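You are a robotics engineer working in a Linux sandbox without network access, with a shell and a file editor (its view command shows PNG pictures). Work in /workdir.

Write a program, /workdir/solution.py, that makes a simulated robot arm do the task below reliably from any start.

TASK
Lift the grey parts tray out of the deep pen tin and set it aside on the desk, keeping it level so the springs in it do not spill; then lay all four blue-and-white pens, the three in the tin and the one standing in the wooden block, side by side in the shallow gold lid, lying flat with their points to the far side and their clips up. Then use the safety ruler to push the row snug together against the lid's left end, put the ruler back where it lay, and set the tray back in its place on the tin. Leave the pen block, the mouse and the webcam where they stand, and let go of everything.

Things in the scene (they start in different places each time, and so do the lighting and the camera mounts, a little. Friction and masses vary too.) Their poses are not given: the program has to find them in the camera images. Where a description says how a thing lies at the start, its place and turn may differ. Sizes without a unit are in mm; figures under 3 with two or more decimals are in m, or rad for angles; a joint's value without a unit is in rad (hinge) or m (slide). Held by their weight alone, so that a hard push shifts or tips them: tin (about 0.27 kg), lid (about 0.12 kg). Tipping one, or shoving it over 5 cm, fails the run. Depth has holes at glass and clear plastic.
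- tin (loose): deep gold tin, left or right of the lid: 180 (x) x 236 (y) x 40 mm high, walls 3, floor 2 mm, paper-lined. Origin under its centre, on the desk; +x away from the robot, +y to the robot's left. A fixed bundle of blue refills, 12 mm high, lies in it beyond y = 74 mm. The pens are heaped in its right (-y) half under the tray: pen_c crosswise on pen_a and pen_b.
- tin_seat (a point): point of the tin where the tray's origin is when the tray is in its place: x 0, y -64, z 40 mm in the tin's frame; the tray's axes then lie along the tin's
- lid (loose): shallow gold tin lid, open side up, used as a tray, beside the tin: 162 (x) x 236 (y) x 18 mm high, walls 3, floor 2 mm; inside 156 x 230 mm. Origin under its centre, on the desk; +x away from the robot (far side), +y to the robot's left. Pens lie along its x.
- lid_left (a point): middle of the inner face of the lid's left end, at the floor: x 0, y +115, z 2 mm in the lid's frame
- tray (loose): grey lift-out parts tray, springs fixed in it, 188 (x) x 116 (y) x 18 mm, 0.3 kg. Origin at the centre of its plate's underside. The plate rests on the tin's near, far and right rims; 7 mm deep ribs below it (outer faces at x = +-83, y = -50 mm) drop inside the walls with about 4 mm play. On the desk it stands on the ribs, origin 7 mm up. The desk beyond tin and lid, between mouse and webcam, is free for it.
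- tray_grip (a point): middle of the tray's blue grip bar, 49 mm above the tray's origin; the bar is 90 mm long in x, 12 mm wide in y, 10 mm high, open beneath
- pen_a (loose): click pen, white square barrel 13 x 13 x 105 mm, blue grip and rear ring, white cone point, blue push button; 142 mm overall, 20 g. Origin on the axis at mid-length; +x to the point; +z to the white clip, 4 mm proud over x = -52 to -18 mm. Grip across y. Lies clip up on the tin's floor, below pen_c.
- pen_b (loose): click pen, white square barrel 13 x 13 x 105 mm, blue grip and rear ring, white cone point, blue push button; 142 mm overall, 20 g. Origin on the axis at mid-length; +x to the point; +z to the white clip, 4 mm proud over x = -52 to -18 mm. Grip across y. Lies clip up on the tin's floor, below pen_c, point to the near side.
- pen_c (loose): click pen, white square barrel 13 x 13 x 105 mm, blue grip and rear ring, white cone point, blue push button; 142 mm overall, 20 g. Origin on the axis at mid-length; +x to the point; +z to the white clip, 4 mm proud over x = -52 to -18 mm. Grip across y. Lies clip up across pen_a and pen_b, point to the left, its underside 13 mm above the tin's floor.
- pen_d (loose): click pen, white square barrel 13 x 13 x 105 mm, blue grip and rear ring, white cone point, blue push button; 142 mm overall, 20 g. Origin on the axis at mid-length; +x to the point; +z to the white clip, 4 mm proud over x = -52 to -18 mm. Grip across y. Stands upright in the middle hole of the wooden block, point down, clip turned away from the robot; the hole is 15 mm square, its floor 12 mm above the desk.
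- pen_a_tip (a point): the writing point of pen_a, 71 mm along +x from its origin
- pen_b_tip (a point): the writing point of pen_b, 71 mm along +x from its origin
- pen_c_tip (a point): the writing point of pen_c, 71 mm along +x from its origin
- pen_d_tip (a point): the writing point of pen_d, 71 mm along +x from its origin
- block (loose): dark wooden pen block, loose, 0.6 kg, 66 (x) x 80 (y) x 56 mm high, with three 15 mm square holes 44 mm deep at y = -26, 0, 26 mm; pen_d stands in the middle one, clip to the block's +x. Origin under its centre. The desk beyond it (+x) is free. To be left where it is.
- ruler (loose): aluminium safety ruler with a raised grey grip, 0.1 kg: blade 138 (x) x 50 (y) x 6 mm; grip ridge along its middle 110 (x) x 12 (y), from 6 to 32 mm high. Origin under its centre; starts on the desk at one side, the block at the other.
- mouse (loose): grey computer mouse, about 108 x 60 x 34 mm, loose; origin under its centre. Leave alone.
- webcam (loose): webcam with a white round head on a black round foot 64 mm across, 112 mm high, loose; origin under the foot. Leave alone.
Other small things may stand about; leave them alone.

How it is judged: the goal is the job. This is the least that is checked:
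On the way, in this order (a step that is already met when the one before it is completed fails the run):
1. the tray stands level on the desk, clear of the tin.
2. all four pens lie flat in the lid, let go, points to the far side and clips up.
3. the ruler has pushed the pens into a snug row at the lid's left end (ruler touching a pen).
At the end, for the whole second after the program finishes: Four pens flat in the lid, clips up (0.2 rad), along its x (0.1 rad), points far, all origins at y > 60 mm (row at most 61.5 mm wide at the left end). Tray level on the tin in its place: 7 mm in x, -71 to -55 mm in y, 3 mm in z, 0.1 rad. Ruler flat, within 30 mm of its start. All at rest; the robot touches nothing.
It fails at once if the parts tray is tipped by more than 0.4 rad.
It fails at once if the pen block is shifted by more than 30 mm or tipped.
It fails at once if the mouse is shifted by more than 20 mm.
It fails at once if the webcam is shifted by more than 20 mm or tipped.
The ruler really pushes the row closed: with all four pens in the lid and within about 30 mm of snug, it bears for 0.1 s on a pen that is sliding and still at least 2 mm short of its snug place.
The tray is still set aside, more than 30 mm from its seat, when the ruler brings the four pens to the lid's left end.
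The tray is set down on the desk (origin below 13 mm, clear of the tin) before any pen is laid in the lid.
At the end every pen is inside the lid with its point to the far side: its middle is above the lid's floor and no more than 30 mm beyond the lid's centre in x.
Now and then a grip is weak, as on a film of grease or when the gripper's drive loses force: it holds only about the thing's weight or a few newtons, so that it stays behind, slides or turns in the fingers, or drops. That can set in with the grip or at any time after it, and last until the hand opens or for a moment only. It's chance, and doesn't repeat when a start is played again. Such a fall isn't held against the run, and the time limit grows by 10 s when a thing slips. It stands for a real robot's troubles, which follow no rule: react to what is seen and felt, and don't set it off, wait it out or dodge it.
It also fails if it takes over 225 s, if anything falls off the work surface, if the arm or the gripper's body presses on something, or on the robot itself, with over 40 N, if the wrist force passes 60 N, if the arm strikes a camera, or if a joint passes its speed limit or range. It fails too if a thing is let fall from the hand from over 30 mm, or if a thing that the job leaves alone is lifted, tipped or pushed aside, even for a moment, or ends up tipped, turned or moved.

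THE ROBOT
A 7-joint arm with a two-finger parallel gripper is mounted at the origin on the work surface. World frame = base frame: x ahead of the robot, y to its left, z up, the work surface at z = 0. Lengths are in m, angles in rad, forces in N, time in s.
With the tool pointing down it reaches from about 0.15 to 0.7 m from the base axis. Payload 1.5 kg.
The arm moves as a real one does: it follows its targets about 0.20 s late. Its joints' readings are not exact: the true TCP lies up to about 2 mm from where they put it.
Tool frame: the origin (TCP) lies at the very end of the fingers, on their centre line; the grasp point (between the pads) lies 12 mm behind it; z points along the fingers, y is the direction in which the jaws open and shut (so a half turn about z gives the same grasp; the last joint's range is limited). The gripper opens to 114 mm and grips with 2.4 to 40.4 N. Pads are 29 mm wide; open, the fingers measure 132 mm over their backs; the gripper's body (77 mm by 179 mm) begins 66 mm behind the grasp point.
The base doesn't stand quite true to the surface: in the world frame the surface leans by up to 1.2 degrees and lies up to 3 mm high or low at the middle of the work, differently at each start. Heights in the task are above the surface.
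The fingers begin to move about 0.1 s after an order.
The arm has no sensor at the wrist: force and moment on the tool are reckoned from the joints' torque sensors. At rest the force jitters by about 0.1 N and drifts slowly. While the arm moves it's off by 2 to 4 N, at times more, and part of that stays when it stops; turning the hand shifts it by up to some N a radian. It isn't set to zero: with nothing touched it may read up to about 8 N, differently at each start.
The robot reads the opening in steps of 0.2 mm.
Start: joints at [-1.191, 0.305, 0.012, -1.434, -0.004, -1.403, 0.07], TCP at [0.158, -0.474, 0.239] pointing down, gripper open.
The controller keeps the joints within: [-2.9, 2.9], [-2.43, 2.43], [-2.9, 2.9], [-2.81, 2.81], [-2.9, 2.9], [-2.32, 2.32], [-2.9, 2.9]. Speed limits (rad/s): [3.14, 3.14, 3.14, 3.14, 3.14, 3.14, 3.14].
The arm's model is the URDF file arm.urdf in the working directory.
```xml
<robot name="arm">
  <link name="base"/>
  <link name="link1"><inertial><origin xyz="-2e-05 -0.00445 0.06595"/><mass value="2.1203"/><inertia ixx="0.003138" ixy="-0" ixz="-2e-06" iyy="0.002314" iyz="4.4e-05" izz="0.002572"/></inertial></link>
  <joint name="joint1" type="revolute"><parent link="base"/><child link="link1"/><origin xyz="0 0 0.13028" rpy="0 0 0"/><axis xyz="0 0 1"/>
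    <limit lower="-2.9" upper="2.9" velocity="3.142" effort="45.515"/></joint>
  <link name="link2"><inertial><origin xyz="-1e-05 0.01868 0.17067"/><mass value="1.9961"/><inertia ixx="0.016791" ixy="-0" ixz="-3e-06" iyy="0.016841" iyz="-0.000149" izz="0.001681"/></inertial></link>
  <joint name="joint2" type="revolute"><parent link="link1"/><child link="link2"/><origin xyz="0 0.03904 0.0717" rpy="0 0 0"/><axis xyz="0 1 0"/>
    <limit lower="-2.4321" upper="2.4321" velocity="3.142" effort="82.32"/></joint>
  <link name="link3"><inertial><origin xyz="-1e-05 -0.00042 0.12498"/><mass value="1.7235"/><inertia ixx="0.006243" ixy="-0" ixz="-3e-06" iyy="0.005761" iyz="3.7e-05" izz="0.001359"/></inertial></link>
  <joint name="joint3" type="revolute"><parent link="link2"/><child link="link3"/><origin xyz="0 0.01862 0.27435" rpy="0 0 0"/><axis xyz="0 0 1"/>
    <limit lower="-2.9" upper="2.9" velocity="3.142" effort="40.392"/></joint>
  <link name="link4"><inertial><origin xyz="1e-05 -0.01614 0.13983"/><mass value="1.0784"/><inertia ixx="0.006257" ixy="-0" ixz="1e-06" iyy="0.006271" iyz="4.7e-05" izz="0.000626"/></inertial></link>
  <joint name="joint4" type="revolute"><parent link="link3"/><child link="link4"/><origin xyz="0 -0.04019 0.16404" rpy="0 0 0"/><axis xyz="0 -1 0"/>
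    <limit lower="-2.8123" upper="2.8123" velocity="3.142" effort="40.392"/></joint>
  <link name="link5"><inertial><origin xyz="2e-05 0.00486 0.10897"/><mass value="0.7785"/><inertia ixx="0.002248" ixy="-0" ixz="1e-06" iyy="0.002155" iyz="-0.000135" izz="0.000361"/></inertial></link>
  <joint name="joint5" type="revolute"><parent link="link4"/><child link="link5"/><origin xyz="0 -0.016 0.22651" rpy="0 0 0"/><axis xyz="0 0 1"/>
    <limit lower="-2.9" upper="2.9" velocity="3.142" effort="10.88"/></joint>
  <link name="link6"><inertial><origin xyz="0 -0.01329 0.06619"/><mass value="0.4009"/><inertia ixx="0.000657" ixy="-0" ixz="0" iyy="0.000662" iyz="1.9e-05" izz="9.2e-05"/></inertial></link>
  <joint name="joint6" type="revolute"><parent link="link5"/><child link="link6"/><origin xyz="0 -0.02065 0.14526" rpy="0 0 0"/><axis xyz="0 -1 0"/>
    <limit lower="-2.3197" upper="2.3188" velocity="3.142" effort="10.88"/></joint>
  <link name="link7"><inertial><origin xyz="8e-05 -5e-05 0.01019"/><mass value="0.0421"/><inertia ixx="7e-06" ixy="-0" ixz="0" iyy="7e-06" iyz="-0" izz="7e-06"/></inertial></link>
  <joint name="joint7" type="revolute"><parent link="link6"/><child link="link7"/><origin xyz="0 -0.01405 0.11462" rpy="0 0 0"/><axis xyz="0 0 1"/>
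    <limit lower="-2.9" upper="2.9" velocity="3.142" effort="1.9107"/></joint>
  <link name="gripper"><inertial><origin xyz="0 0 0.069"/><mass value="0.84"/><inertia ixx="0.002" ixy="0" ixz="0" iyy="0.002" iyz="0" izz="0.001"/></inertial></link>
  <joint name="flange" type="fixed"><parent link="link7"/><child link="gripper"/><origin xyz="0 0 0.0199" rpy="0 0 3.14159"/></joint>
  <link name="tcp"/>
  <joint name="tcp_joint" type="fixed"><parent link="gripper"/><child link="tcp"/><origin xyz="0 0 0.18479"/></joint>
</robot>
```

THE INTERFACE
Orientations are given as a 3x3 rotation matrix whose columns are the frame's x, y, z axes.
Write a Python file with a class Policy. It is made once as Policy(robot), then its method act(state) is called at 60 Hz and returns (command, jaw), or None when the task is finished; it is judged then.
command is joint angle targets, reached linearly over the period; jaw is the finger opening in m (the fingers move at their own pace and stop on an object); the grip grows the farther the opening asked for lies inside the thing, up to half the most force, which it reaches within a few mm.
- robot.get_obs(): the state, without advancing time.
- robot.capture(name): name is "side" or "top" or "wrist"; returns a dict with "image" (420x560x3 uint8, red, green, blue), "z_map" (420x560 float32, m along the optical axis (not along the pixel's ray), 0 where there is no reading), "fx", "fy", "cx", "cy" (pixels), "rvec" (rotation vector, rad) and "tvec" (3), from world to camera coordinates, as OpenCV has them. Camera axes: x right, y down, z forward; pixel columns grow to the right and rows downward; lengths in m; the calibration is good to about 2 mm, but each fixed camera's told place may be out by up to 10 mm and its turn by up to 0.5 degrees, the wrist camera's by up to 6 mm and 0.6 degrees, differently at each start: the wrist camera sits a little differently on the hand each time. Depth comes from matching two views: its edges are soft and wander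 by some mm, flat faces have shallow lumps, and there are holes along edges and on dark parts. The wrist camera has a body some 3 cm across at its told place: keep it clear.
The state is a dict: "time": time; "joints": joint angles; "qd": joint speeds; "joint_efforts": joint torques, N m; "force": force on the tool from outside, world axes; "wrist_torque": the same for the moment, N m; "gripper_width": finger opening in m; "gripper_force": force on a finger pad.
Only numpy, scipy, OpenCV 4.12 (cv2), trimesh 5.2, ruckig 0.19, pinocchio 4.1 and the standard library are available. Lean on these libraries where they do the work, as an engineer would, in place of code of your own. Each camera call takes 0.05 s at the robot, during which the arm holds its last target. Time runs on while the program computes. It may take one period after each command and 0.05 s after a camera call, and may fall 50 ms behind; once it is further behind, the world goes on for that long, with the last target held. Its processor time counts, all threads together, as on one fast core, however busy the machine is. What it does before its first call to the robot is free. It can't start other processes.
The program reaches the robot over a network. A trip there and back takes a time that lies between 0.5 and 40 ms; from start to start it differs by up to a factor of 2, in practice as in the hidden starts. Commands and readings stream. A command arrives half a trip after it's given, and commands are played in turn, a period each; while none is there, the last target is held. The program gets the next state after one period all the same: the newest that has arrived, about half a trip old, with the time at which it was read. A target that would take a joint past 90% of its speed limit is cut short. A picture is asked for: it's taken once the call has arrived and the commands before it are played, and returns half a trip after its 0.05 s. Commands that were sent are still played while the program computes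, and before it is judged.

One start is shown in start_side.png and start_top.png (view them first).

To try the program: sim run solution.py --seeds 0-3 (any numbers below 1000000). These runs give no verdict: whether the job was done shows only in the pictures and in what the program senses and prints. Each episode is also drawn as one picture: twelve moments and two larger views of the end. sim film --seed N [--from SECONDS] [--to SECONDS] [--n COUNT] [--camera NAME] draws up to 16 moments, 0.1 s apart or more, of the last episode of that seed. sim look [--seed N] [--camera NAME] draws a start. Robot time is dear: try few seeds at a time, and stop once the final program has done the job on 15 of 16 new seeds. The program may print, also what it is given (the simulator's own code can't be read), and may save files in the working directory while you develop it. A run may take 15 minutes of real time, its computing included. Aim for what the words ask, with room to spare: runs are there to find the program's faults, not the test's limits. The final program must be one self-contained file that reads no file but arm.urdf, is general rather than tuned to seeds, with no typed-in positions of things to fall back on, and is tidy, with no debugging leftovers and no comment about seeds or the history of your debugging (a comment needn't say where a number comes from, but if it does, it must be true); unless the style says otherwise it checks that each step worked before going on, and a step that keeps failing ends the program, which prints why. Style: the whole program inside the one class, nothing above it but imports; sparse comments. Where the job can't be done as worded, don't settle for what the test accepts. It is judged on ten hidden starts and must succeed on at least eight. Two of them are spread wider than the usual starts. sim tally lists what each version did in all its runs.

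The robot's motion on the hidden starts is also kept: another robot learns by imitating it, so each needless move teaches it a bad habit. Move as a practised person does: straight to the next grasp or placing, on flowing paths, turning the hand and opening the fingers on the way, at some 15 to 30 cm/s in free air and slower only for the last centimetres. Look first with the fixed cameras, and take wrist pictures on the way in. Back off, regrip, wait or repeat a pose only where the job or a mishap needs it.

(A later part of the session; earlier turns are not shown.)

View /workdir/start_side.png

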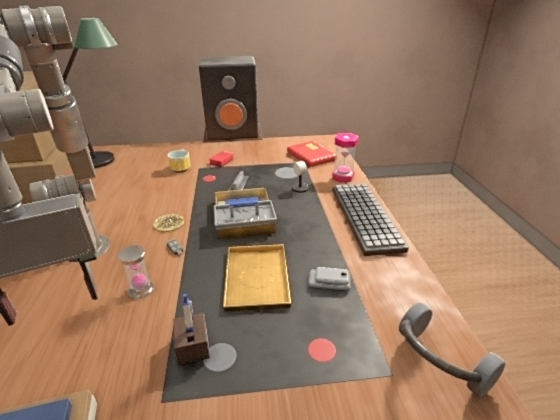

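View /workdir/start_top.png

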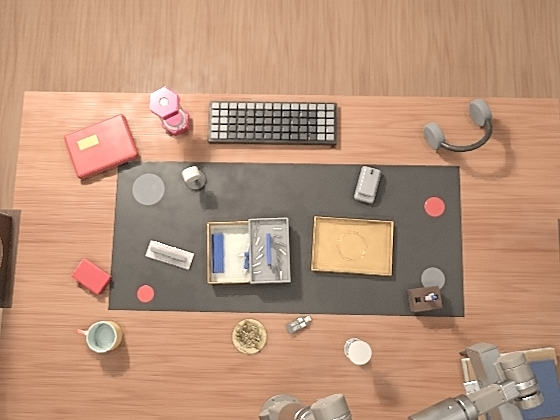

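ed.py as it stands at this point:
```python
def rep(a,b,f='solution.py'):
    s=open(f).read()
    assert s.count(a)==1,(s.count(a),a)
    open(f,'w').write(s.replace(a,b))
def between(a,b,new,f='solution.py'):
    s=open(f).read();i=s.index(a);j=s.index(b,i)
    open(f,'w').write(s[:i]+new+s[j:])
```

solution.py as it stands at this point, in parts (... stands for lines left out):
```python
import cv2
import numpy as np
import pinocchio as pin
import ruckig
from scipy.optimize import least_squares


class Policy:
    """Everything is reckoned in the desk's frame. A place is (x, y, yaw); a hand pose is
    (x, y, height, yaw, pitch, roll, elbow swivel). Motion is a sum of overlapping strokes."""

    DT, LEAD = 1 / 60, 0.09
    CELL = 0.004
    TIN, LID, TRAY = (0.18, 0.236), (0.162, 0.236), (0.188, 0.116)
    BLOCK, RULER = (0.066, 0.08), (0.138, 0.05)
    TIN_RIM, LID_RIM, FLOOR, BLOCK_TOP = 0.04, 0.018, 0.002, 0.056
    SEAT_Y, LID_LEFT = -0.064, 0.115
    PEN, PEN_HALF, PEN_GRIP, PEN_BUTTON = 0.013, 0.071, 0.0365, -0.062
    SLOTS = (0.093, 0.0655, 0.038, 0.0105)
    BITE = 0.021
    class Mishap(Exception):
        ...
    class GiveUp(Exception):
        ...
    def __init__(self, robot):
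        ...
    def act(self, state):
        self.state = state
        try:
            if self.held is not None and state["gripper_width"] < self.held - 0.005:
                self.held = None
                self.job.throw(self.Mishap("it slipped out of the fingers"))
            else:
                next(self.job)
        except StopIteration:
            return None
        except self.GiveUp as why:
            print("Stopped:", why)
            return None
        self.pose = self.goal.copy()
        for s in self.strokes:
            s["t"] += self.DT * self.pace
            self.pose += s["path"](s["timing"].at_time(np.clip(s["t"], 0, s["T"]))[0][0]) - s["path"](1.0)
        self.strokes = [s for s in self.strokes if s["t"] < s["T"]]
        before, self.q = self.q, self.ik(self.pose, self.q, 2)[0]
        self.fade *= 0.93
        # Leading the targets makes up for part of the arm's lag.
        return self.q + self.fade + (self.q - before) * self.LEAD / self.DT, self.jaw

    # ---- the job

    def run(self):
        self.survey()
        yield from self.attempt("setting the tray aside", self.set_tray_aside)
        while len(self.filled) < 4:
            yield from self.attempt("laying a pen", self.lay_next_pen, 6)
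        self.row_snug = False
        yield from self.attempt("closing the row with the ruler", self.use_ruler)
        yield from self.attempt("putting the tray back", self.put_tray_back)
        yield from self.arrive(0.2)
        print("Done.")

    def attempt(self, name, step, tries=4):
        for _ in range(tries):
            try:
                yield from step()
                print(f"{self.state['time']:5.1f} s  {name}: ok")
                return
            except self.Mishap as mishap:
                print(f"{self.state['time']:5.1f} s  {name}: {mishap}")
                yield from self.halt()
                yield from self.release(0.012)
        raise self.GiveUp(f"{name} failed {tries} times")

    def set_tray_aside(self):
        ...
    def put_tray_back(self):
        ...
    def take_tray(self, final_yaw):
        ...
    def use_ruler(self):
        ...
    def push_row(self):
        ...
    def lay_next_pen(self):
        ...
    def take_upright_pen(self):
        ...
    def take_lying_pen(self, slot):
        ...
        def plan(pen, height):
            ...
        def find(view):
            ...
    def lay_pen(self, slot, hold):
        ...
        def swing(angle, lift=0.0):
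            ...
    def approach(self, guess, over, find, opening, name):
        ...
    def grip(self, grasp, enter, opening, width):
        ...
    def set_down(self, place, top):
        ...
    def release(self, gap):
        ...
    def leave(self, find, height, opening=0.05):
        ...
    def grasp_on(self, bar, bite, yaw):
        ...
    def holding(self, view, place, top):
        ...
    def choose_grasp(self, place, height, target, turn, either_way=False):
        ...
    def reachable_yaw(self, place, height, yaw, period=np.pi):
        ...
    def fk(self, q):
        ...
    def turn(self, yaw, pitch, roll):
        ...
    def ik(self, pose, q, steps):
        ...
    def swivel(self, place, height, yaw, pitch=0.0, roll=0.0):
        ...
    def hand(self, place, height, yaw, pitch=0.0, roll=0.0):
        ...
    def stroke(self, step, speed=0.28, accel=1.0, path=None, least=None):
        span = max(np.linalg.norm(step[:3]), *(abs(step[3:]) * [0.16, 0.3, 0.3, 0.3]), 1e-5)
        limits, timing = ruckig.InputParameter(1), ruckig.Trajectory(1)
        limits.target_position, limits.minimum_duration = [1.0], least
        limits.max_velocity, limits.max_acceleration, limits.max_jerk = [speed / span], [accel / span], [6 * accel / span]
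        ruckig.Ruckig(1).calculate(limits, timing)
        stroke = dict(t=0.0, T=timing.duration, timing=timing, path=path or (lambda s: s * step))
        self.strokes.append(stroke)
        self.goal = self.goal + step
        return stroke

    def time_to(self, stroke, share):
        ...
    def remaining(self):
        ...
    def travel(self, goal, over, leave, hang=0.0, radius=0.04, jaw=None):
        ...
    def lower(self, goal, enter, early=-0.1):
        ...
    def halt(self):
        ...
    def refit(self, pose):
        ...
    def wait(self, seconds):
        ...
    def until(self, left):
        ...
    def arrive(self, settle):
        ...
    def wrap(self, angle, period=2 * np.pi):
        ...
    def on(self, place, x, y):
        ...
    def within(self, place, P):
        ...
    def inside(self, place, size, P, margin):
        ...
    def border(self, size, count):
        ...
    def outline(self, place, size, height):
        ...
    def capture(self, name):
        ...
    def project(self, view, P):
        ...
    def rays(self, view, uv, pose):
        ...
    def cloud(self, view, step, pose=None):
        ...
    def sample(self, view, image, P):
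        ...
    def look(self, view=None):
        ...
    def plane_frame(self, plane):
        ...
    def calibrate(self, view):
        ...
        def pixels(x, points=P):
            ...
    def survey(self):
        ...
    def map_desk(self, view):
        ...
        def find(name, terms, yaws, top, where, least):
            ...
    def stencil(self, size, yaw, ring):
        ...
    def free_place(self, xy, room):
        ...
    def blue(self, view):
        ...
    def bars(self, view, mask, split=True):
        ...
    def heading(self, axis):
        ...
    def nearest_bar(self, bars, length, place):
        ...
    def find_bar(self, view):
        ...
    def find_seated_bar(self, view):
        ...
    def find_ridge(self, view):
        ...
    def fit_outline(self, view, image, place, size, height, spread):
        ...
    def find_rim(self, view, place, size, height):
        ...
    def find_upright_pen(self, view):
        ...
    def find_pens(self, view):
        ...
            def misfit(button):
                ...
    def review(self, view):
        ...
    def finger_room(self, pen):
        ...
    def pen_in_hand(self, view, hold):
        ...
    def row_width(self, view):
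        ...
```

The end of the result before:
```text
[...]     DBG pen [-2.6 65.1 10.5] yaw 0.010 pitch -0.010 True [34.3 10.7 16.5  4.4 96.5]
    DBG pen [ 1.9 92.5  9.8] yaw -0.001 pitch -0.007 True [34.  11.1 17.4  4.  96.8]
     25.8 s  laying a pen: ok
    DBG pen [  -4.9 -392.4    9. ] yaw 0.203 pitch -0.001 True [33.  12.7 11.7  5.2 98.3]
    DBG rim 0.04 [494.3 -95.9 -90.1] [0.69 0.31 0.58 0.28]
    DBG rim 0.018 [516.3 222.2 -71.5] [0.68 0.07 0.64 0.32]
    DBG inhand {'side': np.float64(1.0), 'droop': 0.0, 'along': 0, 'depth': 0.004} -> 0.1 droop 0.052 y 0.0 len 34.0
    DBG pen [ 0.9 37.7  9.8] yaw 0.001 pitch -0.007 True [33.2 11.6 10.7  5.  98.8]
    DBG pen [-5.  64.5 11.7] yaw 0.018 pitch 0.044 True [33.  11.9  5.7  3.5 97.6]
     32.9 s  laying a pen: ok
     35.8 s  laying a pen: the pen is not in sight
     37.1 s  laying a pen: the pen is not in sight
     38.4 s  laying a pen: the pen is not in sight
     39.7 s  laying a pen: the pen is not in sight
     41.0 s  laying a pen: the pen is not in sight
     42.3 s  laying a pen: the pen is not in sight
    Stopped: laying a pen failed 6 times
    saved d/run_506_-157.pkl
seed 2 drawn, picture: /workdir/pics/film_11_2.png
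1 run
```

```bash
cd /workdir; cat > shots.py <<'E'
import pickle,cv2,numpy as np,sys
d=pickle.load(open(sys.argv[1],'rb'));t0,t1=float(sys.argv[2]),float(sys.argv[3]);ims=[]
for n,c,st in d['shots']:
    if t0<=st['time']<=t1:
        im=c['image'][:370,:,::-1].copy();cv2.putText(im,'%.1f'%st['time'],(5,20),0,.7,(0,255,0),2);ims.append(im)
while len(ims)%3: ims.append(ims[0]*0)
cv2.imwrite('m.png',np.vstack([np.hstack(ims[i:i+3]) for i in range(0,len(ims),3)]))
E
cat > tr.py <<'E'
import pickle,numpy as np,sys
np.set_printoptions(precision=1,suppress=True,linewidth=170,floatmode='fixed')
d=pickle.load(open(sys.argv[1],'rb'));t0,t1=float(sys.argv[2]),float(sys.argv[3])
for st,r,pose,x in [l for l in d['log'] if t0<=l[0]['time']<=t1][::int(sys.argv[4])]:
    print('%.2f'%st['time'],x*1e3,(pose[:3]-x)*1e3,'y%.2f p%.2f'%tuple(pose[3:5]),st['force'],'w%.1f f%.1f j%.1f'%(st['gripper_width']*1e3,st['gripper_force'],r[1]*1e3))
E
python3 tr.py d/run_506_-157.pkl 9 11.3 4; python3 shots.py d/run_506_-157.pkl 8 33; sim film --seed 2 --from 9.5 --to 11.5 --n 8 --camera wrist
```

View /workdir/m.png

```text
9.00 [596.9 304.9 201.8] [-8.4 38.6 -6.8] y-0.34 p0.00 [-0.5 -0.9 -2.9] w40.1 f0.0 j40.0
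9.07 [592.5 322.9 201.9] [-8.5 38.6 -6.9] y-0.29 p0.00 [-0.7  0.7 -3.1] w40.1 f0.0 j40.0
9.13 [588.1 341.0 201.9] [-8.4 38.3 -7.0] y-0.24 p0.00 [-1.3 -1.8 -3.0] w40.1 f0.0 j40.0
9.20 [583.6 359.1 202.0] [-8.0 36.2 -7.9] y-0.19 p0.00 [-0.9  0.1 -3.6] w40.1 f0.0 j40.0
9.27 [579.2 376.8 201.8] [ -6.6  30.9 -10.4] y-0.16 p0.00 [ 0.2  0.0 -2.3] w40.1 f0.0 j40.0
9.33 [575.9 392.5 202.0] [ -5.3  23.3 -14.9] y-0.13 p0.00 [ 0.3  0.3 -2.2] w40.1 f0.0 j32.0
9.47 [570.9 413.8 194.8] [ -1.1   6.1 -13.1] y-0.12 p0.00 [-0.7  0.4 -2.7] w40.1 f0.0 j32.0
9.53 [569.7 418.2 190.0] [  0.8   3.3 -14.4] y-0.11 p0.00 [-2.0 -1.1 -1.9] w39.6 f0.0 j32.0
9.60 [569.7 420.6 185.4] [  2.1   1.5 -16.4] y-0.09 p0.00 [-0.9  0.9 -2.4] w34.9 f0.0 j32.0
9.67 [571.4 421.8 180.2] [  1.3   0.7 -17.9] y-0.08 p0.00 [-0.3  0.6 -1.6] w32.7 f0.0 j32.0
9.73 [573.0 422.6 172.9] [ -0.1   0.1 -18.1] y-0.08 p0.00 [-0.3  0.3 -2.7] w32.2 f0.0 j32.0
9.80 [573.8 423.4 164.8] [ -0.9  -0.8 -18.0] y-0.08 p0.00 [-1.5  0.2 -2.7] w32.0 f0.0 j32.0
9.87 [573.8 423.2 156.5] [ -0.9  -0.6 -17.9] y-0.08 p0.00 [-0.1  0.2 -2.8] w32.0 f0.0 j32.0
9.93 [573.5 422.6 148.0] [ -0.6   0.0 -16.7] y-0.08 p0.00 [-1.1 -0.1 -2.5] w32.0 f0.0 j32.0
10.00 [573.2 422.7 139.6] [ -0.3  -0.1 -13.9] y-0.08 p0.00 [-0.9  0.2 -2.1] w32.0 f0.0 j32.0
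10.07 [573.3 422.2 132.2] [ -0.3   0.4 -10.0] y-0.08 p0.00 [ 0.1  0.4 -3.3] w32.0 f0.0 j32.0
10.13 [573.1 422.2 126.5] [-0.2  0.4 -5.7] y-0.08 p0.00 [ 0.4 -0.6 -3.5] w32.0 f0.0 j32.0
10.20 [573.1 422.1 123.1] [-0.1  0.5 -2.6] y-0.08 p0.00 [-0.1 -0.0 -3.0] w32.0 f0.0 j0.0
10.27 [573.1 422.2 121.5] [-0.2  0.4 -1.0] y-0.08 p0.00 [-0.3 -0.3 -3.5] w32.0 f0.0 j0.0
10.33 [573.1 422.4 121.1] [-0.2  0.2 -0.6] y-0.08 p0.00 [-0.1 -0.2 -3.0] w31.6 f0.0 j0.0
10.40 [573.2 422.5 120.9] [-0.3  0.1 -0.4] y-0.08 p0.00 [-0.4 -0.3 -2.9] w26.7 f0.0 j0.0
10.47 [573.1 422.6 120.8] [-0.2 -0.0 -0.3] y-0.08 p0.00 [-0.4 -0.5 -3.2] w19.8 f0.0 j0.0
10.53 [573.0 422.7 120.7] [-0.1 -0.1 -0.2] y-0.08 p0.00 [-0.5 -0.6 -3.0] w12.9 f20.6 j0.0
10.60 [573.0 422.7 120.7] [-0.1 -0.1 -0.1] y-0.08 p0.00 [-0.5 -0.8 -2.9] w12.9 f20.2 j0.0
10.67 [573.0 422.7 120.7] [-0.1 -0.1  0.8] y-0.08 p0.00 [-0.2 -0.5 -2.8] w12.9 f20.2 j0.0
10.73 [573.0 422.7 120.7] [-0.1 -0.1  4.5] y-0.08 p0.00 [-0.2 -0.5 -2.9] w12.9 f20.2 j0.0
10.80 [572.7 422.6 120.7] [ 0.2 -0.0 12.0] y-0.08 p0.00 [ 0.6 -0.1 -2.8] w12.9 f2.0 j0.0
10.87 [570.8 421.4 122.7] [ 2.1  1.2 20.5] y-0.08 p0.00 [-1.1  0.0 -4.9] w13.1 f0.5 j0.0
10.93 [570.6 421.1 129.0] [ 2.3  1.5 25.9] y-0.08 p0.00 [-0.1 -0.8 -4.8] w13.1 f0.5 j0.0
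11.00 [571.3 421.7 137.5] [ 1.6  0.9 28.5] y-0.08 p0.00 [-0.3 -0.9 -3.6] w12.9 f0.3 j0.0
11.07 [571.9 422.4 147.6] [ 1.0  0.3 26.6] y-0.08 p0.00 [ 0.1  0.5 -3.3] w6.9 f0.4 j0.0
11.13 [572.1 422.4 158.0] [ 0.8  0.2 20.1] y-0.08 p0.00 [-0.3  0.8 -2.7] w5.2 f0.0 j0.0
11.20 [572.4 422.8 166.0] [ 0.5 -0.2 13.5] y-0.08 p-0.00 [-0.8  0.3 -2.3] w1.2 f0.0 j0.0
11.27 [572.4 422.7 171.1] [ 0.5 -0.1  8.8] y-0.08 p-0.00 [-0.1  0.7 -2.0] w0.5 f0.0 j0.0
picture: /workdir/pics/part_0_2.png
```

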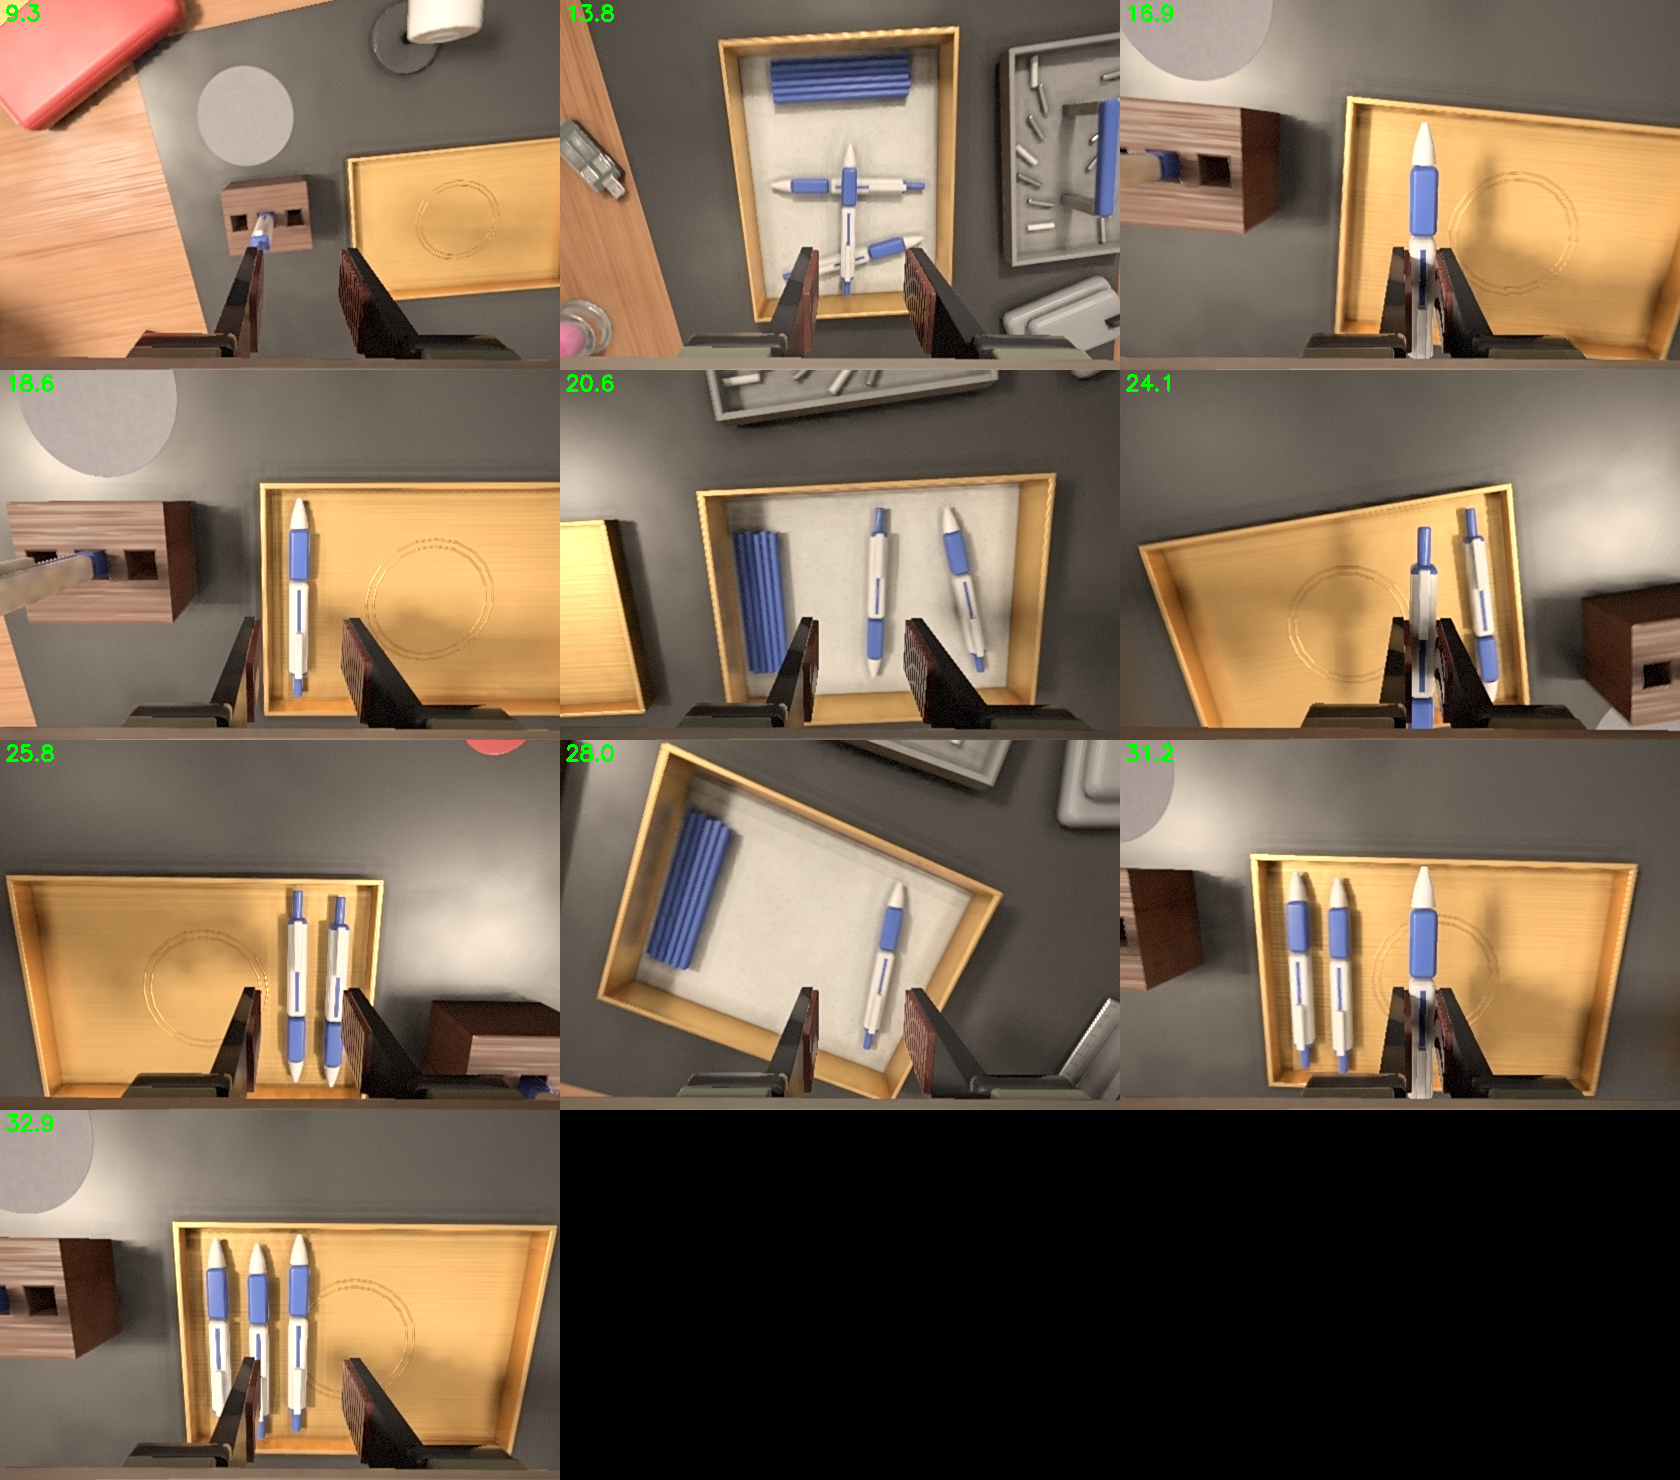

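```bash
cd /workdir; cat > replay.py <<'E'
exec(open('off.py').read())
import sys,io,contextlib
d=pickle.load(open(sys.argv[1],'rb'));r=R();p=Policy(r);S=d['shots']
r.d=dict(top=S[0][1],wrist=S[1][1]);p.state=S[1][2];p.survey()
T=np.array([l[0]['time'] for l in d['log']]);X=np.array([l[3] for l in d['log']])
for k,(n,c,st) in enumerate(S[2:]):
    if n!='wrist':continue
    r.d['wrist']=c;v=p.look();i=min(np.searchsorted(T,st['time']),len(T)-2)
    P=p.cloud(v,8).reshape(-1,3);b=(abs(P[:,2])<.004)&~p.inside(p.tin,p.TIN,P,.025)&~p.inside(p.lid,p.LID,P,.025)
    with contextlib.redirect_stdout(io.StringIO()):
        if k==0:p.find_bar(v)
        g=v['rgb'].astype('f4')@np.array([1/80,0,-.6/80],'f4')
        lid=p.fit_outline(v,g.copy(),p.lid,p.LID,.018,0);tin=p.fit_outline(v,g,p.tin,p.TIN,.04,0)
    if lid is not None and abs(v['tool'].translation[1]-lid[1])<.12:p.lid=lid
    else: lid=None
    if tin is not None and abs(v['tool'].translation[1]-tin[1])<.12:p.tin=tin
    else: tin=None
    f=lambda a:None if a is None else (a*1e3).round(1)
    Rt=v['tool'].rotation
    print('%.1f yaw %.2f'%(st['time'],np.arctan2(Rt[1,0],Rt[0,0])),f(v['tool'].translation),'v',((X[i+1]-X[i])/(T[i+1]-T[i])).round(2),'res %.1f'%(np.median(P[b,2])*1e3),f(p.fit),'lid',f(lid),'tin',f(tin))
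    for pen in p.find_pens(v): print('       pen',f(pen['at']),'%.3f'%pen['yaw'])
E
python3 replay.py d/run_506_-157.pkl | head -40;  python3 tr.py d/run_506_-157.pkl 16.5 19.2 5
```

```text
2.4 yaw -0.13 [ 489.2 -168.6  208.9] v [ 0.15  0.12 -0.17] res 0.0 [ 4.7 14.3 -5.2  3.2  2.8] lid None tin [496.1 -93.4 -79.1]
5.4 yaw -1.41 [ 675.6 -105.7  133.3] v [ 0.15  0.05 -0.14] res 0.1 [ 3.7 15.1 -4.5  4.1  0.9] lid None tin [496.1 -95.2 -97.7]
       pen [ 491.1 -130.    22.5] 1.428
       pen [497.5 -96.3   9.3] 2.991
7.0 yaw -1.57 [697.8 -96.1  83.8] v [0.   0.   0.12] res 0.3 [ 3.7 15.5 -4.3  4.6  0.1] lid None tin None
9.3 yaw -0.19 [575.2 396.4 201.4] v [-0.03  0.19 -0.05] res -0.0 [ 4.9 13.4 -5.4  5.3  1.2] lid None tin None
13.8 yaw 1.43 [ 496.9 -121.2  153.6] v [-0.04 -0.22 -0.18] res 0.5 [ 3.4 13.4 -4.5  3.9  0. ] lid None tin [494.4 -96.5 -82.5]
       pen [ 491.7 -134.9   22.3] 1.418
       pen [498.2 -99.9   9.6] 2.999
16.9 yaw 0.00 [517.2 290.8  65.6] v [ 0.01  0.19 -0.06] res 0.5 [ 3.2 13.9 -4.3  4.2 -0.5] lid [517.7 224.1 -83.4] tin None
18.6 yaw -0.08 [522.9 315.8  69.6] v [0.   0.   0.11] res 0.3 [ 3.2 14.1 -4.2  4.3 -0.6] lid [516.4 221.5 -75.8] tin None
       pen [521.7 314.5  10.2] -0.072
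20.6 yaw -0.14 [502.2 -81.2 107.2] v [-0.02 -0.22 -0.09] res 0.1 [ 3.2 14.1 -4.1  4.4 -0.3] lid None tin [494.4 -95.7 -82.5]
       pen [ 487.5 -169.5    9.1] 0.143
       pen [497.5 -98.7   9.2] 2.993
24.1 yaw 2.90 [512.3 271.2  67.4] v [-0.01  0.13 -0.06] res 0.3 [ 2.3 14.1 -3.6  3.8 -1.1] lid [518.5 221.5 -71.5] tin None
       pen [525.6 314.3  10.2] -0.058
25.8 yaw 3.07 [508.8 287.3  70.4] v [0.  0.  0.1] res 0.2 [ 2.1 14.1 -3.5  3.3 -1.4] lid [518.1 219.4 -74.9] tin None
       pen [520.2 286.6  10.5] -0.057
       pen [526.6 313.6   9.8] -0.068
28.0 yaw 0.30 [ 489.  -145.4  107.3] v [-0.01 -0.22 -0.09] res 0.1 [ 2.  14.  -3.4  3.2 -0.8] lid None tin [494.4 -95.7 -90.1]
       pen [ 487.1 -169.7    9. ] 0.135
31.2 yaw -0.06 [519.  234.5  68.1] v [ 0.01  0.19 -0.06] res 0.2 [ 2.1 14.  -3.4  3.4 -0.7] lid [516.3 222.1 -71.5] tin None
       pen [521.3 315.5   9.1] -0.070
       pen [515.8 288.1   9.9] -0.058
32.9 yaw -0.07 [518.2 260.7  71.3] v [0.  0.  0.1] res 0.1 [ 2.3 14.  -3.4  3.6 -0.6] lid [516.3 221.6 -74.9] tin None
       pen [519.9 259.8   9.8] -0.070
       pen [515.8 287.   11.7] -0.053
34.9 yaw 1.39 [ 490.8 -123.9  106. ] v [-0.01 -0.22 -0.08] res 0.0 [ 2.1 14.  -3.3  3.3 -0.6] lid None tin [494.8 -96.6 -82.5]
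35.8 yaw 1.48 [ 489.1 -144.9  109.1] v [0. 0. 0.] res 0.1 [ 2.  13.9 -3.3  3.1 -0.5] lid None tin [494.8 -97.4 -83.3]
36.1 yaw 1.48 [ 489.5 -145.   109.7] v [ 0. -0.  0.] res -0.0 [ 2.1 13.9 -3.3  3.  -0.5] lid None tin [494.4 -97.4 -84.1]
37.1 yaw 1.48 [ 490.2 -146.   111.5] v [-0.    0.   -0.01] res 0.0 [ 2.2 13.9 -3.3  2.8 -0.3] lid None tin [494.4 -97.4 -85. ]
37.3 yaw 1.48 [ 489.7 -145.9  110.3] v [-0. -0. -0.] res -0.0 [ 2.3 13.8 -3.4  2.7 -0.3] lid None tin [494.4 -97.4 -85.8]
38.4 yaw 1.48 [ 489.8 -145.9  111.7] v [-0.   -0.   -0.01] res -0.0 [ 2.4 13.8 -3.5  2.5 -0.1] lid None tin [494.4 -97.4 -85.8]
38.6 yaw 1.48 [ 489.6 -145.9  110.4] v [ 0.  0. -0.] res 0.0 [ 2.6 13.8 -3.5  2.4 -0.1] lid None tin [494.8 -97.  -83.3]
39.7 yaw 1.48 [ 489.5 -145.8  111.6] v [ 0.01 -0.   -0.01] res -0.0 [ 2.8 13.8 -3.6  2.2  0. ] lid None tin [494.8 -97.4 -83.3]
39.9 yaw 1.48 [ 489.6 -145.8  110.4] v [-0.  0. -0.] res -0.0 [ 2.9 13.7 -3.7  2.   0. ] lid None tin [494.8 -97.4 -84.1]
41.0 yaw 1.48 [ 489.3 -145.6  111.6] v [ 0.01 -0.   -0.01] res -0.0 [ 3.1 13.7 -3.8  1.8  0. ] lid None tin [494.8 -97.4 -84.1]
41.2 yaw 1.48 [ 489.6 -145.8  110.4] v [-0. -0. -0.] res -0.0 [ 3.3 13.7 -3.9  1.6  0.1] lid None tin [494.8 -97.4 -85. ]
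42.3 yaw 1.48 [ 490.  -145.8  111.7] v [-0.   -0.   -0.01] res -0.0 [ 3.5 13.7 -4.   1.4  0.1] lid None tin [494.8 -97.4 -85. ]
16.51 [510.1 177.9  69.0] [ 3.8 37.8  1.0] y0.25 p0.00 [-1.1 -0.5 -4.1] w12.9 f20.2 j0.0
16.59 [511.6 201.2  69.0] [ 3.8 37.9  1.0] y0.17 p0.00 [-0.9 -0.0 -3.0] w12.9 f20.2 j0.0
16.68 [513.0 224.5  69.0] [ 3.8 37.8  1.0] y0.09 p0.00 [-0.2 -0.0 -3.4] w12.9 f20.2 j0.0
16.76 [514.4 247.7  68.9] [ 3.7 36.3 -0.2] y0.02 p0.00 [-1.2 -1.3 -3.6] w12.9 f20.2 j0.0
16.84 [516.0 270.6  68.4] [ 3.2 30.0 -4.0] y-0.03 p0.00 [-0.4  0.6 -2.9] w12.9 f20.2 j0.0
16.99 [517.5 302.7  61.5] [ 2.4  7.9 -4.1] y-0.07 p0.00 [-0.1  0.9 -4.4] w12.9 f20.2 j0.0
17.07 [516.8 311.3  56.1] [ 4.2  3.6 -7.3] y-0.08 p0.00 [-0.5  0.0 -1.7] w12.9 f20.2 j0.0
17.16 [517.9 315.6  50.6] [  5.1   0.8 -11.3] y-0.08 p0.00 [-1.3  0.5 -2.6] w12.9 f20.2 j0.0
17.24 [520.2 317.3  43.3] [  3.6  -0.3 -13.4] y-0.08 p0.00 [-0.1 -0.3 -2.4] w12.9 f20.2 j0.0
17.32 [522.1 318.3  35.0] [  1.7  -1.3 -13.6] y-0.08 p0.00 [-1.4  0.6 -2.2] w12.9 f20.2 j0.0
17.41 [524.6 319.9  27.6] [ -0.7  -2.9 -13.9] y-0.08 p0.00 [-0.1  0.6 -3.7] w12.9 f20.2 j0.0
17.49 [524.2 319.5  19.5] [ -0.3  -2.6 -11.7] y-0.08 p0.00 [ 0.2 -0.9 -3.1] w12.9 f20.2 j0.0
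17.57 [523.7 319.1  12.1] [ 0.1 -2.1 -7.0] y-0.08 p0.00 [-0.4 -0.2 -2.8] w12.9 f20.2 j0.0
17.66 [523.5 318.4   7.3] [ 0.3 -1.4 -2.8] y-0.08 p0.00 [-0.1  0.2 -2.7] w12.9 f20.2 j0.0
17.74 [523.9 318.0   6.3] [-0.0 -1.1 -1.8] y-0.08 p0.00 [-0.5  0.5 -0.4] w12.9 f20.2 j0.0
17.82 [523.9 318.0   6.3] [-0.0 -1.0 -1.8] y-0.08 p0.00 [-1.1  0.9  1.4] w12.9 f20.2 j18.9
17.91 [523.9 318.0   6.3] [-0.0 -1.0 -1.8] y-0.08 p0.00 [-1.3  0.9  2.4] w12.9 f20.2 j18.9
17.99 [524.4 317.8   4.7] [-0.5 -0.8 -0.1] y-0.08 p0.00 [-0.8  1.4  1.0] w17.2 f2.0 j18.9
18.07 [524.8 317.6   4.7] [-0.9 -0.6  2.2] y-0.08 p0.00 [-0.3  0.3  0.8] w18.6 f1.0 j18.9
18.16 [524.5 317.4   4.7] [-0.6 -0.4  9.9] y-0.08 p0.00 [ 1.3  1.2 -0.7] w18.9 f0.2 j18.9
18.24 [521.0 314.9   5.2] [ 2.8  2.0 23.3] y-0.08 p0.00 [ 0.5  1.5 -2.4] w18.9 f0.0 j45.0
18.32 [517.9 312.6  13.5] [ 6.0  4.3 32.2] y-0.08 p0.00 [-1.7  0.1 -4.1] w18.9 f0.0 j45.0
18.41 [521.4 314.9  29.4] [ 2.4  2.0 33.3] y-0.08 p0.00 [-0.6  0.8 -4.1] w21.3 f0.0 j45.0
18.49 [521.7 315.3  46.8] [ 2.1  1.7 29.2] y-0.08 p0.00 [-0.2  0.3 -3.6] w29.4 f0.0 j45.0
18.57 [522.6 315.5  62.4] [ 1.3  1.5 20.6] y-0.08 p0.00 [-0.3  1.3 -3.0] w38.5 f0.0 j45.0
18.73 [523.1 315.9  78.7] [0.8 1.1 6.5] y-0.08 p0.00 [-0.3  0.1 -2.8] w44.7 f0.0 j45.0
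18.81 [523.2 316.0  82.2] [0.6 1.0 6.2] y-0.08 p0.00 [-0.4  1.3 -2.7] w44.9 f0.0 j45.0
18.89 [523.0 316.0  84.5] [ 0.9  0.9 10.8] y-0.08 p0.00 [ 0.0  1.4 -3.7] w45.1 f0.0 j45.0
18.98 [523.0 316.0  89.7] [ 0.7 -1.4 13.6] y-0.08 p0.00 [-1.0  1.4 -3.3] w45.1 f0.0 j45.0
19.06 [523.3 315.7  97.6] [-0.1 -8.8 11.1] y-0.08 p0.00 [-0.7  0.6 -3.4] w45.1 f0.0 j45.0
19.14 [523.5 311.9 105.4] [ -1.2 -19.5   4.6] y-0.09 p0.00 [-0.4  1.6 -3.1] w45.1 f0.0 j45.0
```

```bash
cd /workdir; cat > ident.py <<'E'
import pickle,numpy as np,cv2,sys
from scipy.optimize import least_squares
from scipy.signal import lfilter
np.set_printoptions(precision=4,suppress=True,linewidth=170)
d=pickle.load(open(sys.argv[1],'rb'));L=d['log']
t=np.array([l[0]['time'] for l in L]);Q=np.array([l[0]['joints'] for l in L]);C=np.array([l[1][0] for l in L])
t[0]=t[1]-1/60
h=1/240;T=np.arange(t[1],t[-1],h)
# hold across gaps
tt=[];cc=[]
for i in range(1,len(t)):
    tt.append(t[i]+1e-5*0);cc.append(C[i])
    if i+1<len(t) and t[i+1]-t[i]>.04: tt.append(t[i+1]-1/60);cc.append(C[i])
tt=np.array(tt);cc=np.array(cc)
img=np.full((7*200,1800,3),255,'u1')
for j in range(7):
    def sim(p):
        u=np.interp(T-p[0],tt,cc[:,j])-cc[0,j]
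        for tau in p[1:]:
            a=np.exp(-h/abs(tau));u=lfilter([1-a],[1,-a],u)
        return np.interp(t,T,u)+cc[0,j]
    s=least_squares(lambda p:sim(p)-Q[:,j],[.05,.1,.03],loss='soft_l1',f_scale=.001,x_scale=.01);m=sim(s.x);r=Q[:,j]-m;print(j,s.x,r.std())
    k=(t>float(sys.argv[2]))&(t<float(sys.argv[3]));x=((t[k]-t[k][0])/(t[k][-1]-t[k][0])*1799)
    v=np.gradient(m,t+np.arange(len(t))*1e-7)
    cv2.line(img,(0,200*j+100),(1800,200*j+100),(200,200,200))
    cv2.polylines(img,[np.c_[x,200*j+100-r[k]*8000].astype('i4')],False,(0,0,255))
    cv2.polylines(img,[np.c_[x,200*j+100-np.tanh(v[k]*5)*80].astype('i4')],False,(255,0,0))
cv2.imwrite('m.png',img)
E
python3 ident.py d/run_506_-157.pkl 12 24
```

View /workdir/m.png

```text
0 [0.1296 0.0961 0.0058] 0.0014498075782185484
1 [0.0834 0.1033 0.0582] 0.0033320627679009466
2 [0.0705 0.4641 0.4642] 0.0010801694031837273
3 [0.0872 0.1233 0.0354] 0.002750160489397442
4 [0.1142 0.2087 0.2088] 0.001095162034430029
5 [0.066  0.1222 0.0506] 0.002443449420689447
6 [0.0707 0.0795 0.0795] 0.0023801625583387107
```

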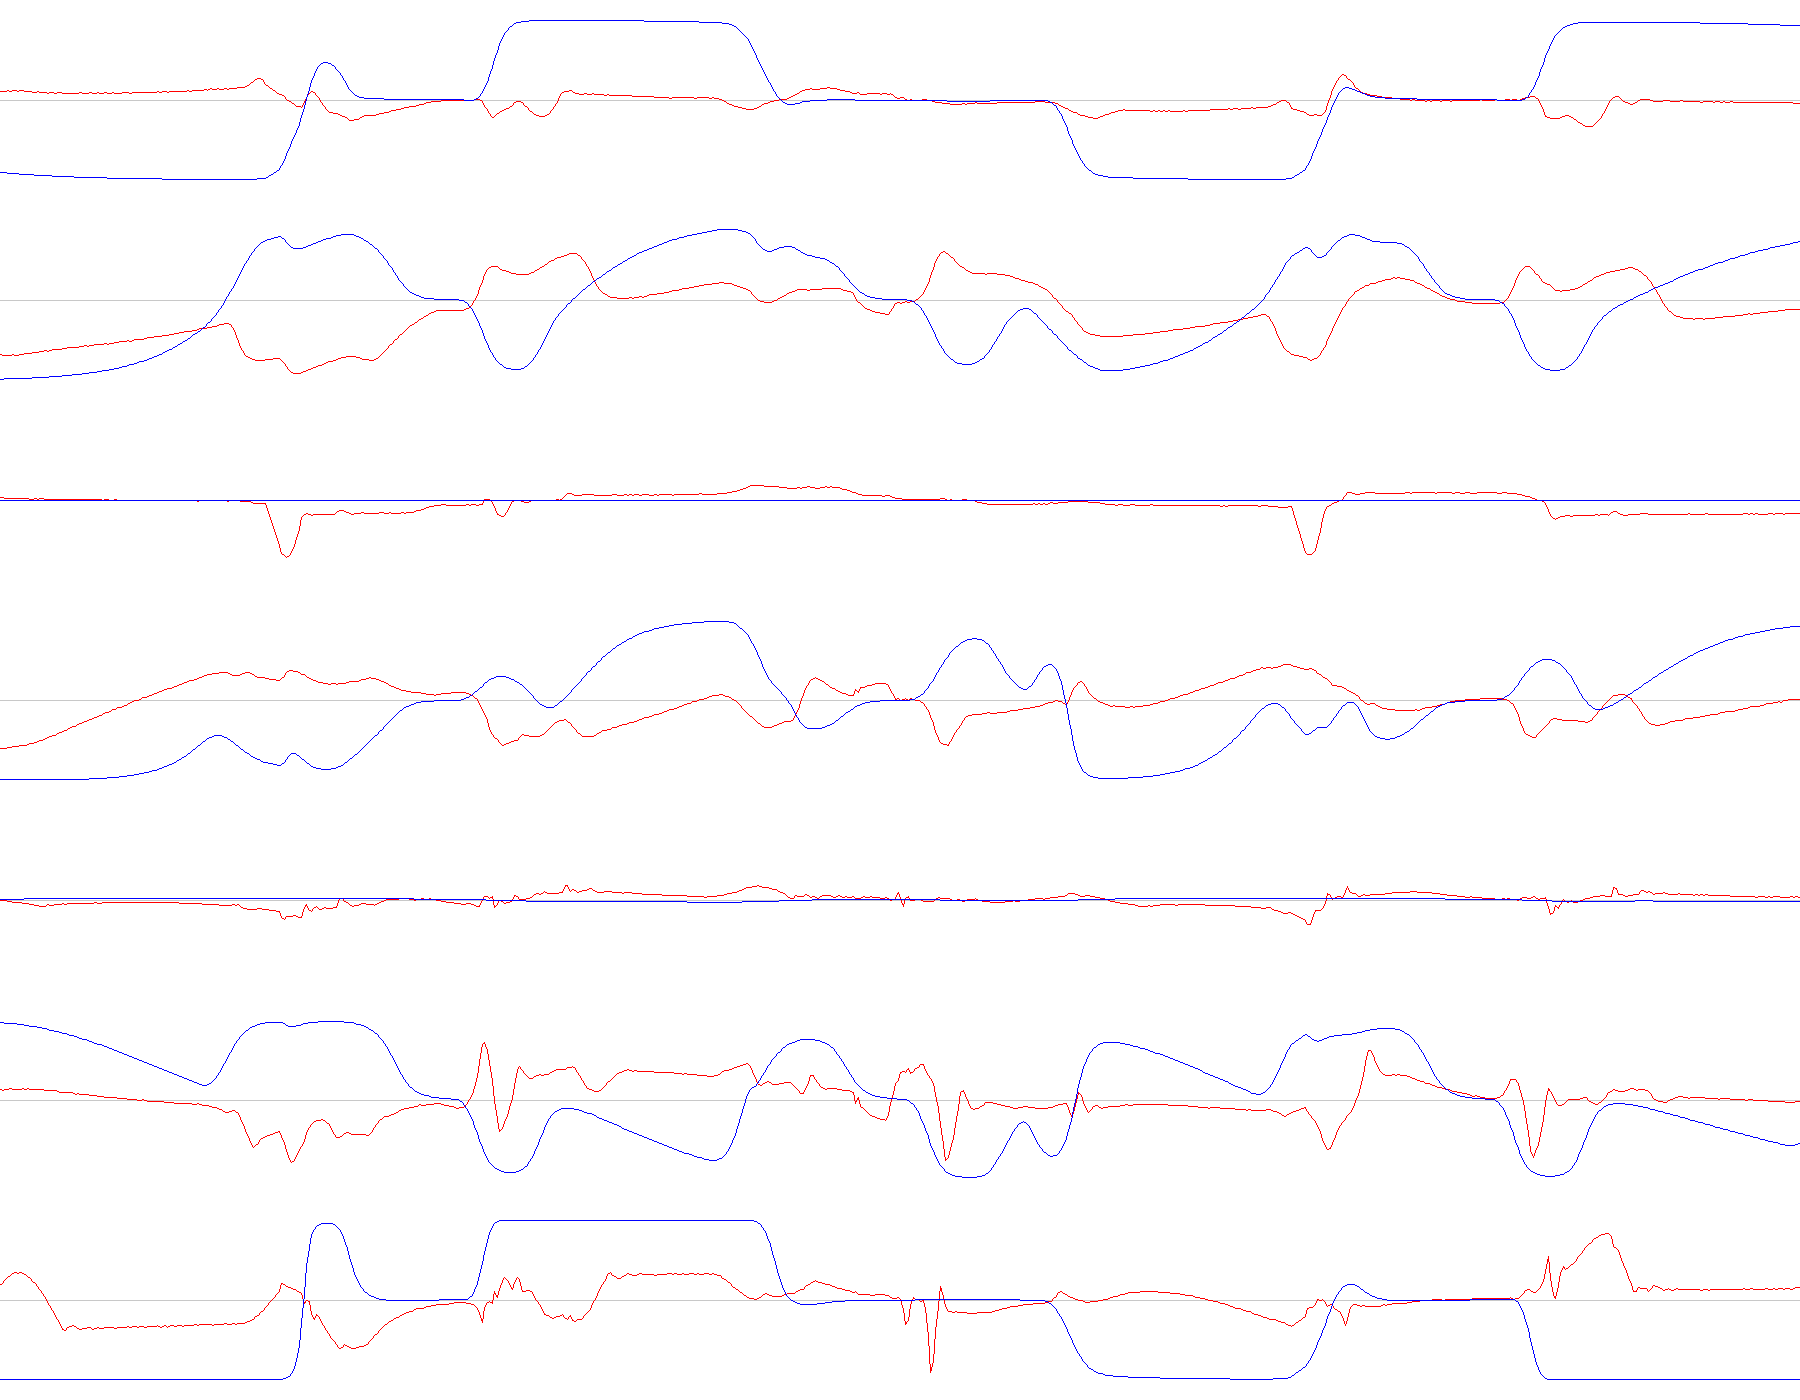

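```bash
cd /workdir; cp solution.py t1.py; python3 - <<'E'
from ed import *
f='t1.py'
rep('return self.q + self.fade + (self.q - before) * self.LEAD / self.DT, self.jaw','v=(self.q - before)/self.DT\n        return self.q + self.fade + v * self.LEAD + self.FF*np.tanh(v/.01), self.jaw',f)
rep('[6 * accel / span]','[self.JK * accel / span]',f)
rep('    CELL = 0.004','    CELL = 0.004;FF=0;JK=6',f)
between('    def run(self):','    def attempt','''    def run(self):
        self.survey()
        for xy in ((.5,-.1),(.52,.32)):
            self.stroke(self.hand(xy,.2,0)-self.goal); yield from self.arrive(.3)
            F=np.array([0,.004,0,.003,0,0,0]);G=np.array([0,.003,0,.002,0,.002,0])
            for self.LEAD,a,self.JK,self.FF in ((.09,1,6,0),(0,1,6,0),(.09,.6,3,0),(0,.6,3,0),(.05,.6,3,0),(.05,.6,3,F),(.05,.6,3,G),(.05,.6,1.5,0),(.05,.6,1.5,F)):
                out=[]
                for dz in (-.07,.07):
                    self.stroke(np.r_[0,0,dz,0,0,0,0],.25,a);X=[]
                    for _ in self.arrive(.3):
                        X.append((self.desk.inverse()*self.fk(self.state['joints'])).translation);yield
                    X=np.array(X);e=np.linalg.norm(X[:,:2]-xy,axis=1);low=X[:,2]<.148
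                    out+=[e[low].max()*1e3,e.max()*1e3,len(X)/60,(X[-1,2]-self.goal[2])*1e3]
                print(self.LEAD,a,self.JK,np.max(self.FF),np.round(out,1))

''',f)
E
sim run t1.py --seeds 3
```

```text
seed 3: ran (56.22 s, 0.28 s of it while the program computed)
  peaks (forces smoothed over 0.04 s; joint_speed as a share of its limit): {'wrist_N': 1.66, 'joint_speed': 0.21}
  printed:
    0.09 1 6 0 [ 2.2  2.8  1.   0.6  4.7  4.7  1.  -1.2]
    0 1 6 0 [ 1.5  2.6  1.   2.1  4.7  4.7  1.  -2.1]
    0.09 0.6 3 0 [ 0.7  2.6  1.4  0.2  4.3  4.3  1.4 -0.3]
    0 0.6 3 0 [ 0.9  2.6  1.4  0.5  4.   4.   1.4 -0.6]
    0.05 0.6 3 0 [ 0.8  2.6  1.4  0.3  4.1  4.1  1.4 -0.4]
    0.05 0.6 3 0.004 [ 2.   2.   1.4 -0.6  2.   2.   1.4  0.8]
    0.05 0.6 3 0.003 [ 1.2  2.   1.4 -0.2  3.1  3.1  1.4  0.3]
    0.05 0.6 1.5 0 [ 1.   2.4  1.7  0.2  2.9  2.9  1.7 -0.3]
    0.05 0.6 1.5 0.004 [ 2.   2.   1.7 -1.   1.3  1.9  1.7  1.1]
    0.09 1 6 0 [ 1.4  3.6  1.   0.6  4.9  4.9  1.  -1.4]
    0 1 6 0 [ 0.8  2.4  1.   2.3  3.3  3.3  1.  -2.3]
    0.09 0.6 3 0 [ 0.4  2.2  1.4  0.2  2.4  2.4  1.4 -0.3]
    0 0.6 3 0 [ 0.4  2.1  1.4  0.6  2.1  2.1  1.4 -0.6]
    0.05 0.6 3 0 [ 0.3  2.1  1.4  0.4  2.1  2.1  1.4 -0.4]
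    0.05 0.6 3 0.004 [ 1.7  1.7  1.4 -1.   2.1  2.1  1.4  1.2]
    0.05 0.6 3 0.003 [ 0.7  2.9  1.4 -0.5  3.2  3.2  1.4  0.7]
    0.05 0.6 1.5 0 [ 0.4  1.8  1.7  0.2  3.5  3.5  1.7 -0.3]
    0.05 0.6 1.5 0.004 [ 1.6  1.6  1.7 -1.3  1.5  1.5  1.7  1.3]
seed 3 drawn, picture: /workdir/pics/film_12_3.png
1 run
```

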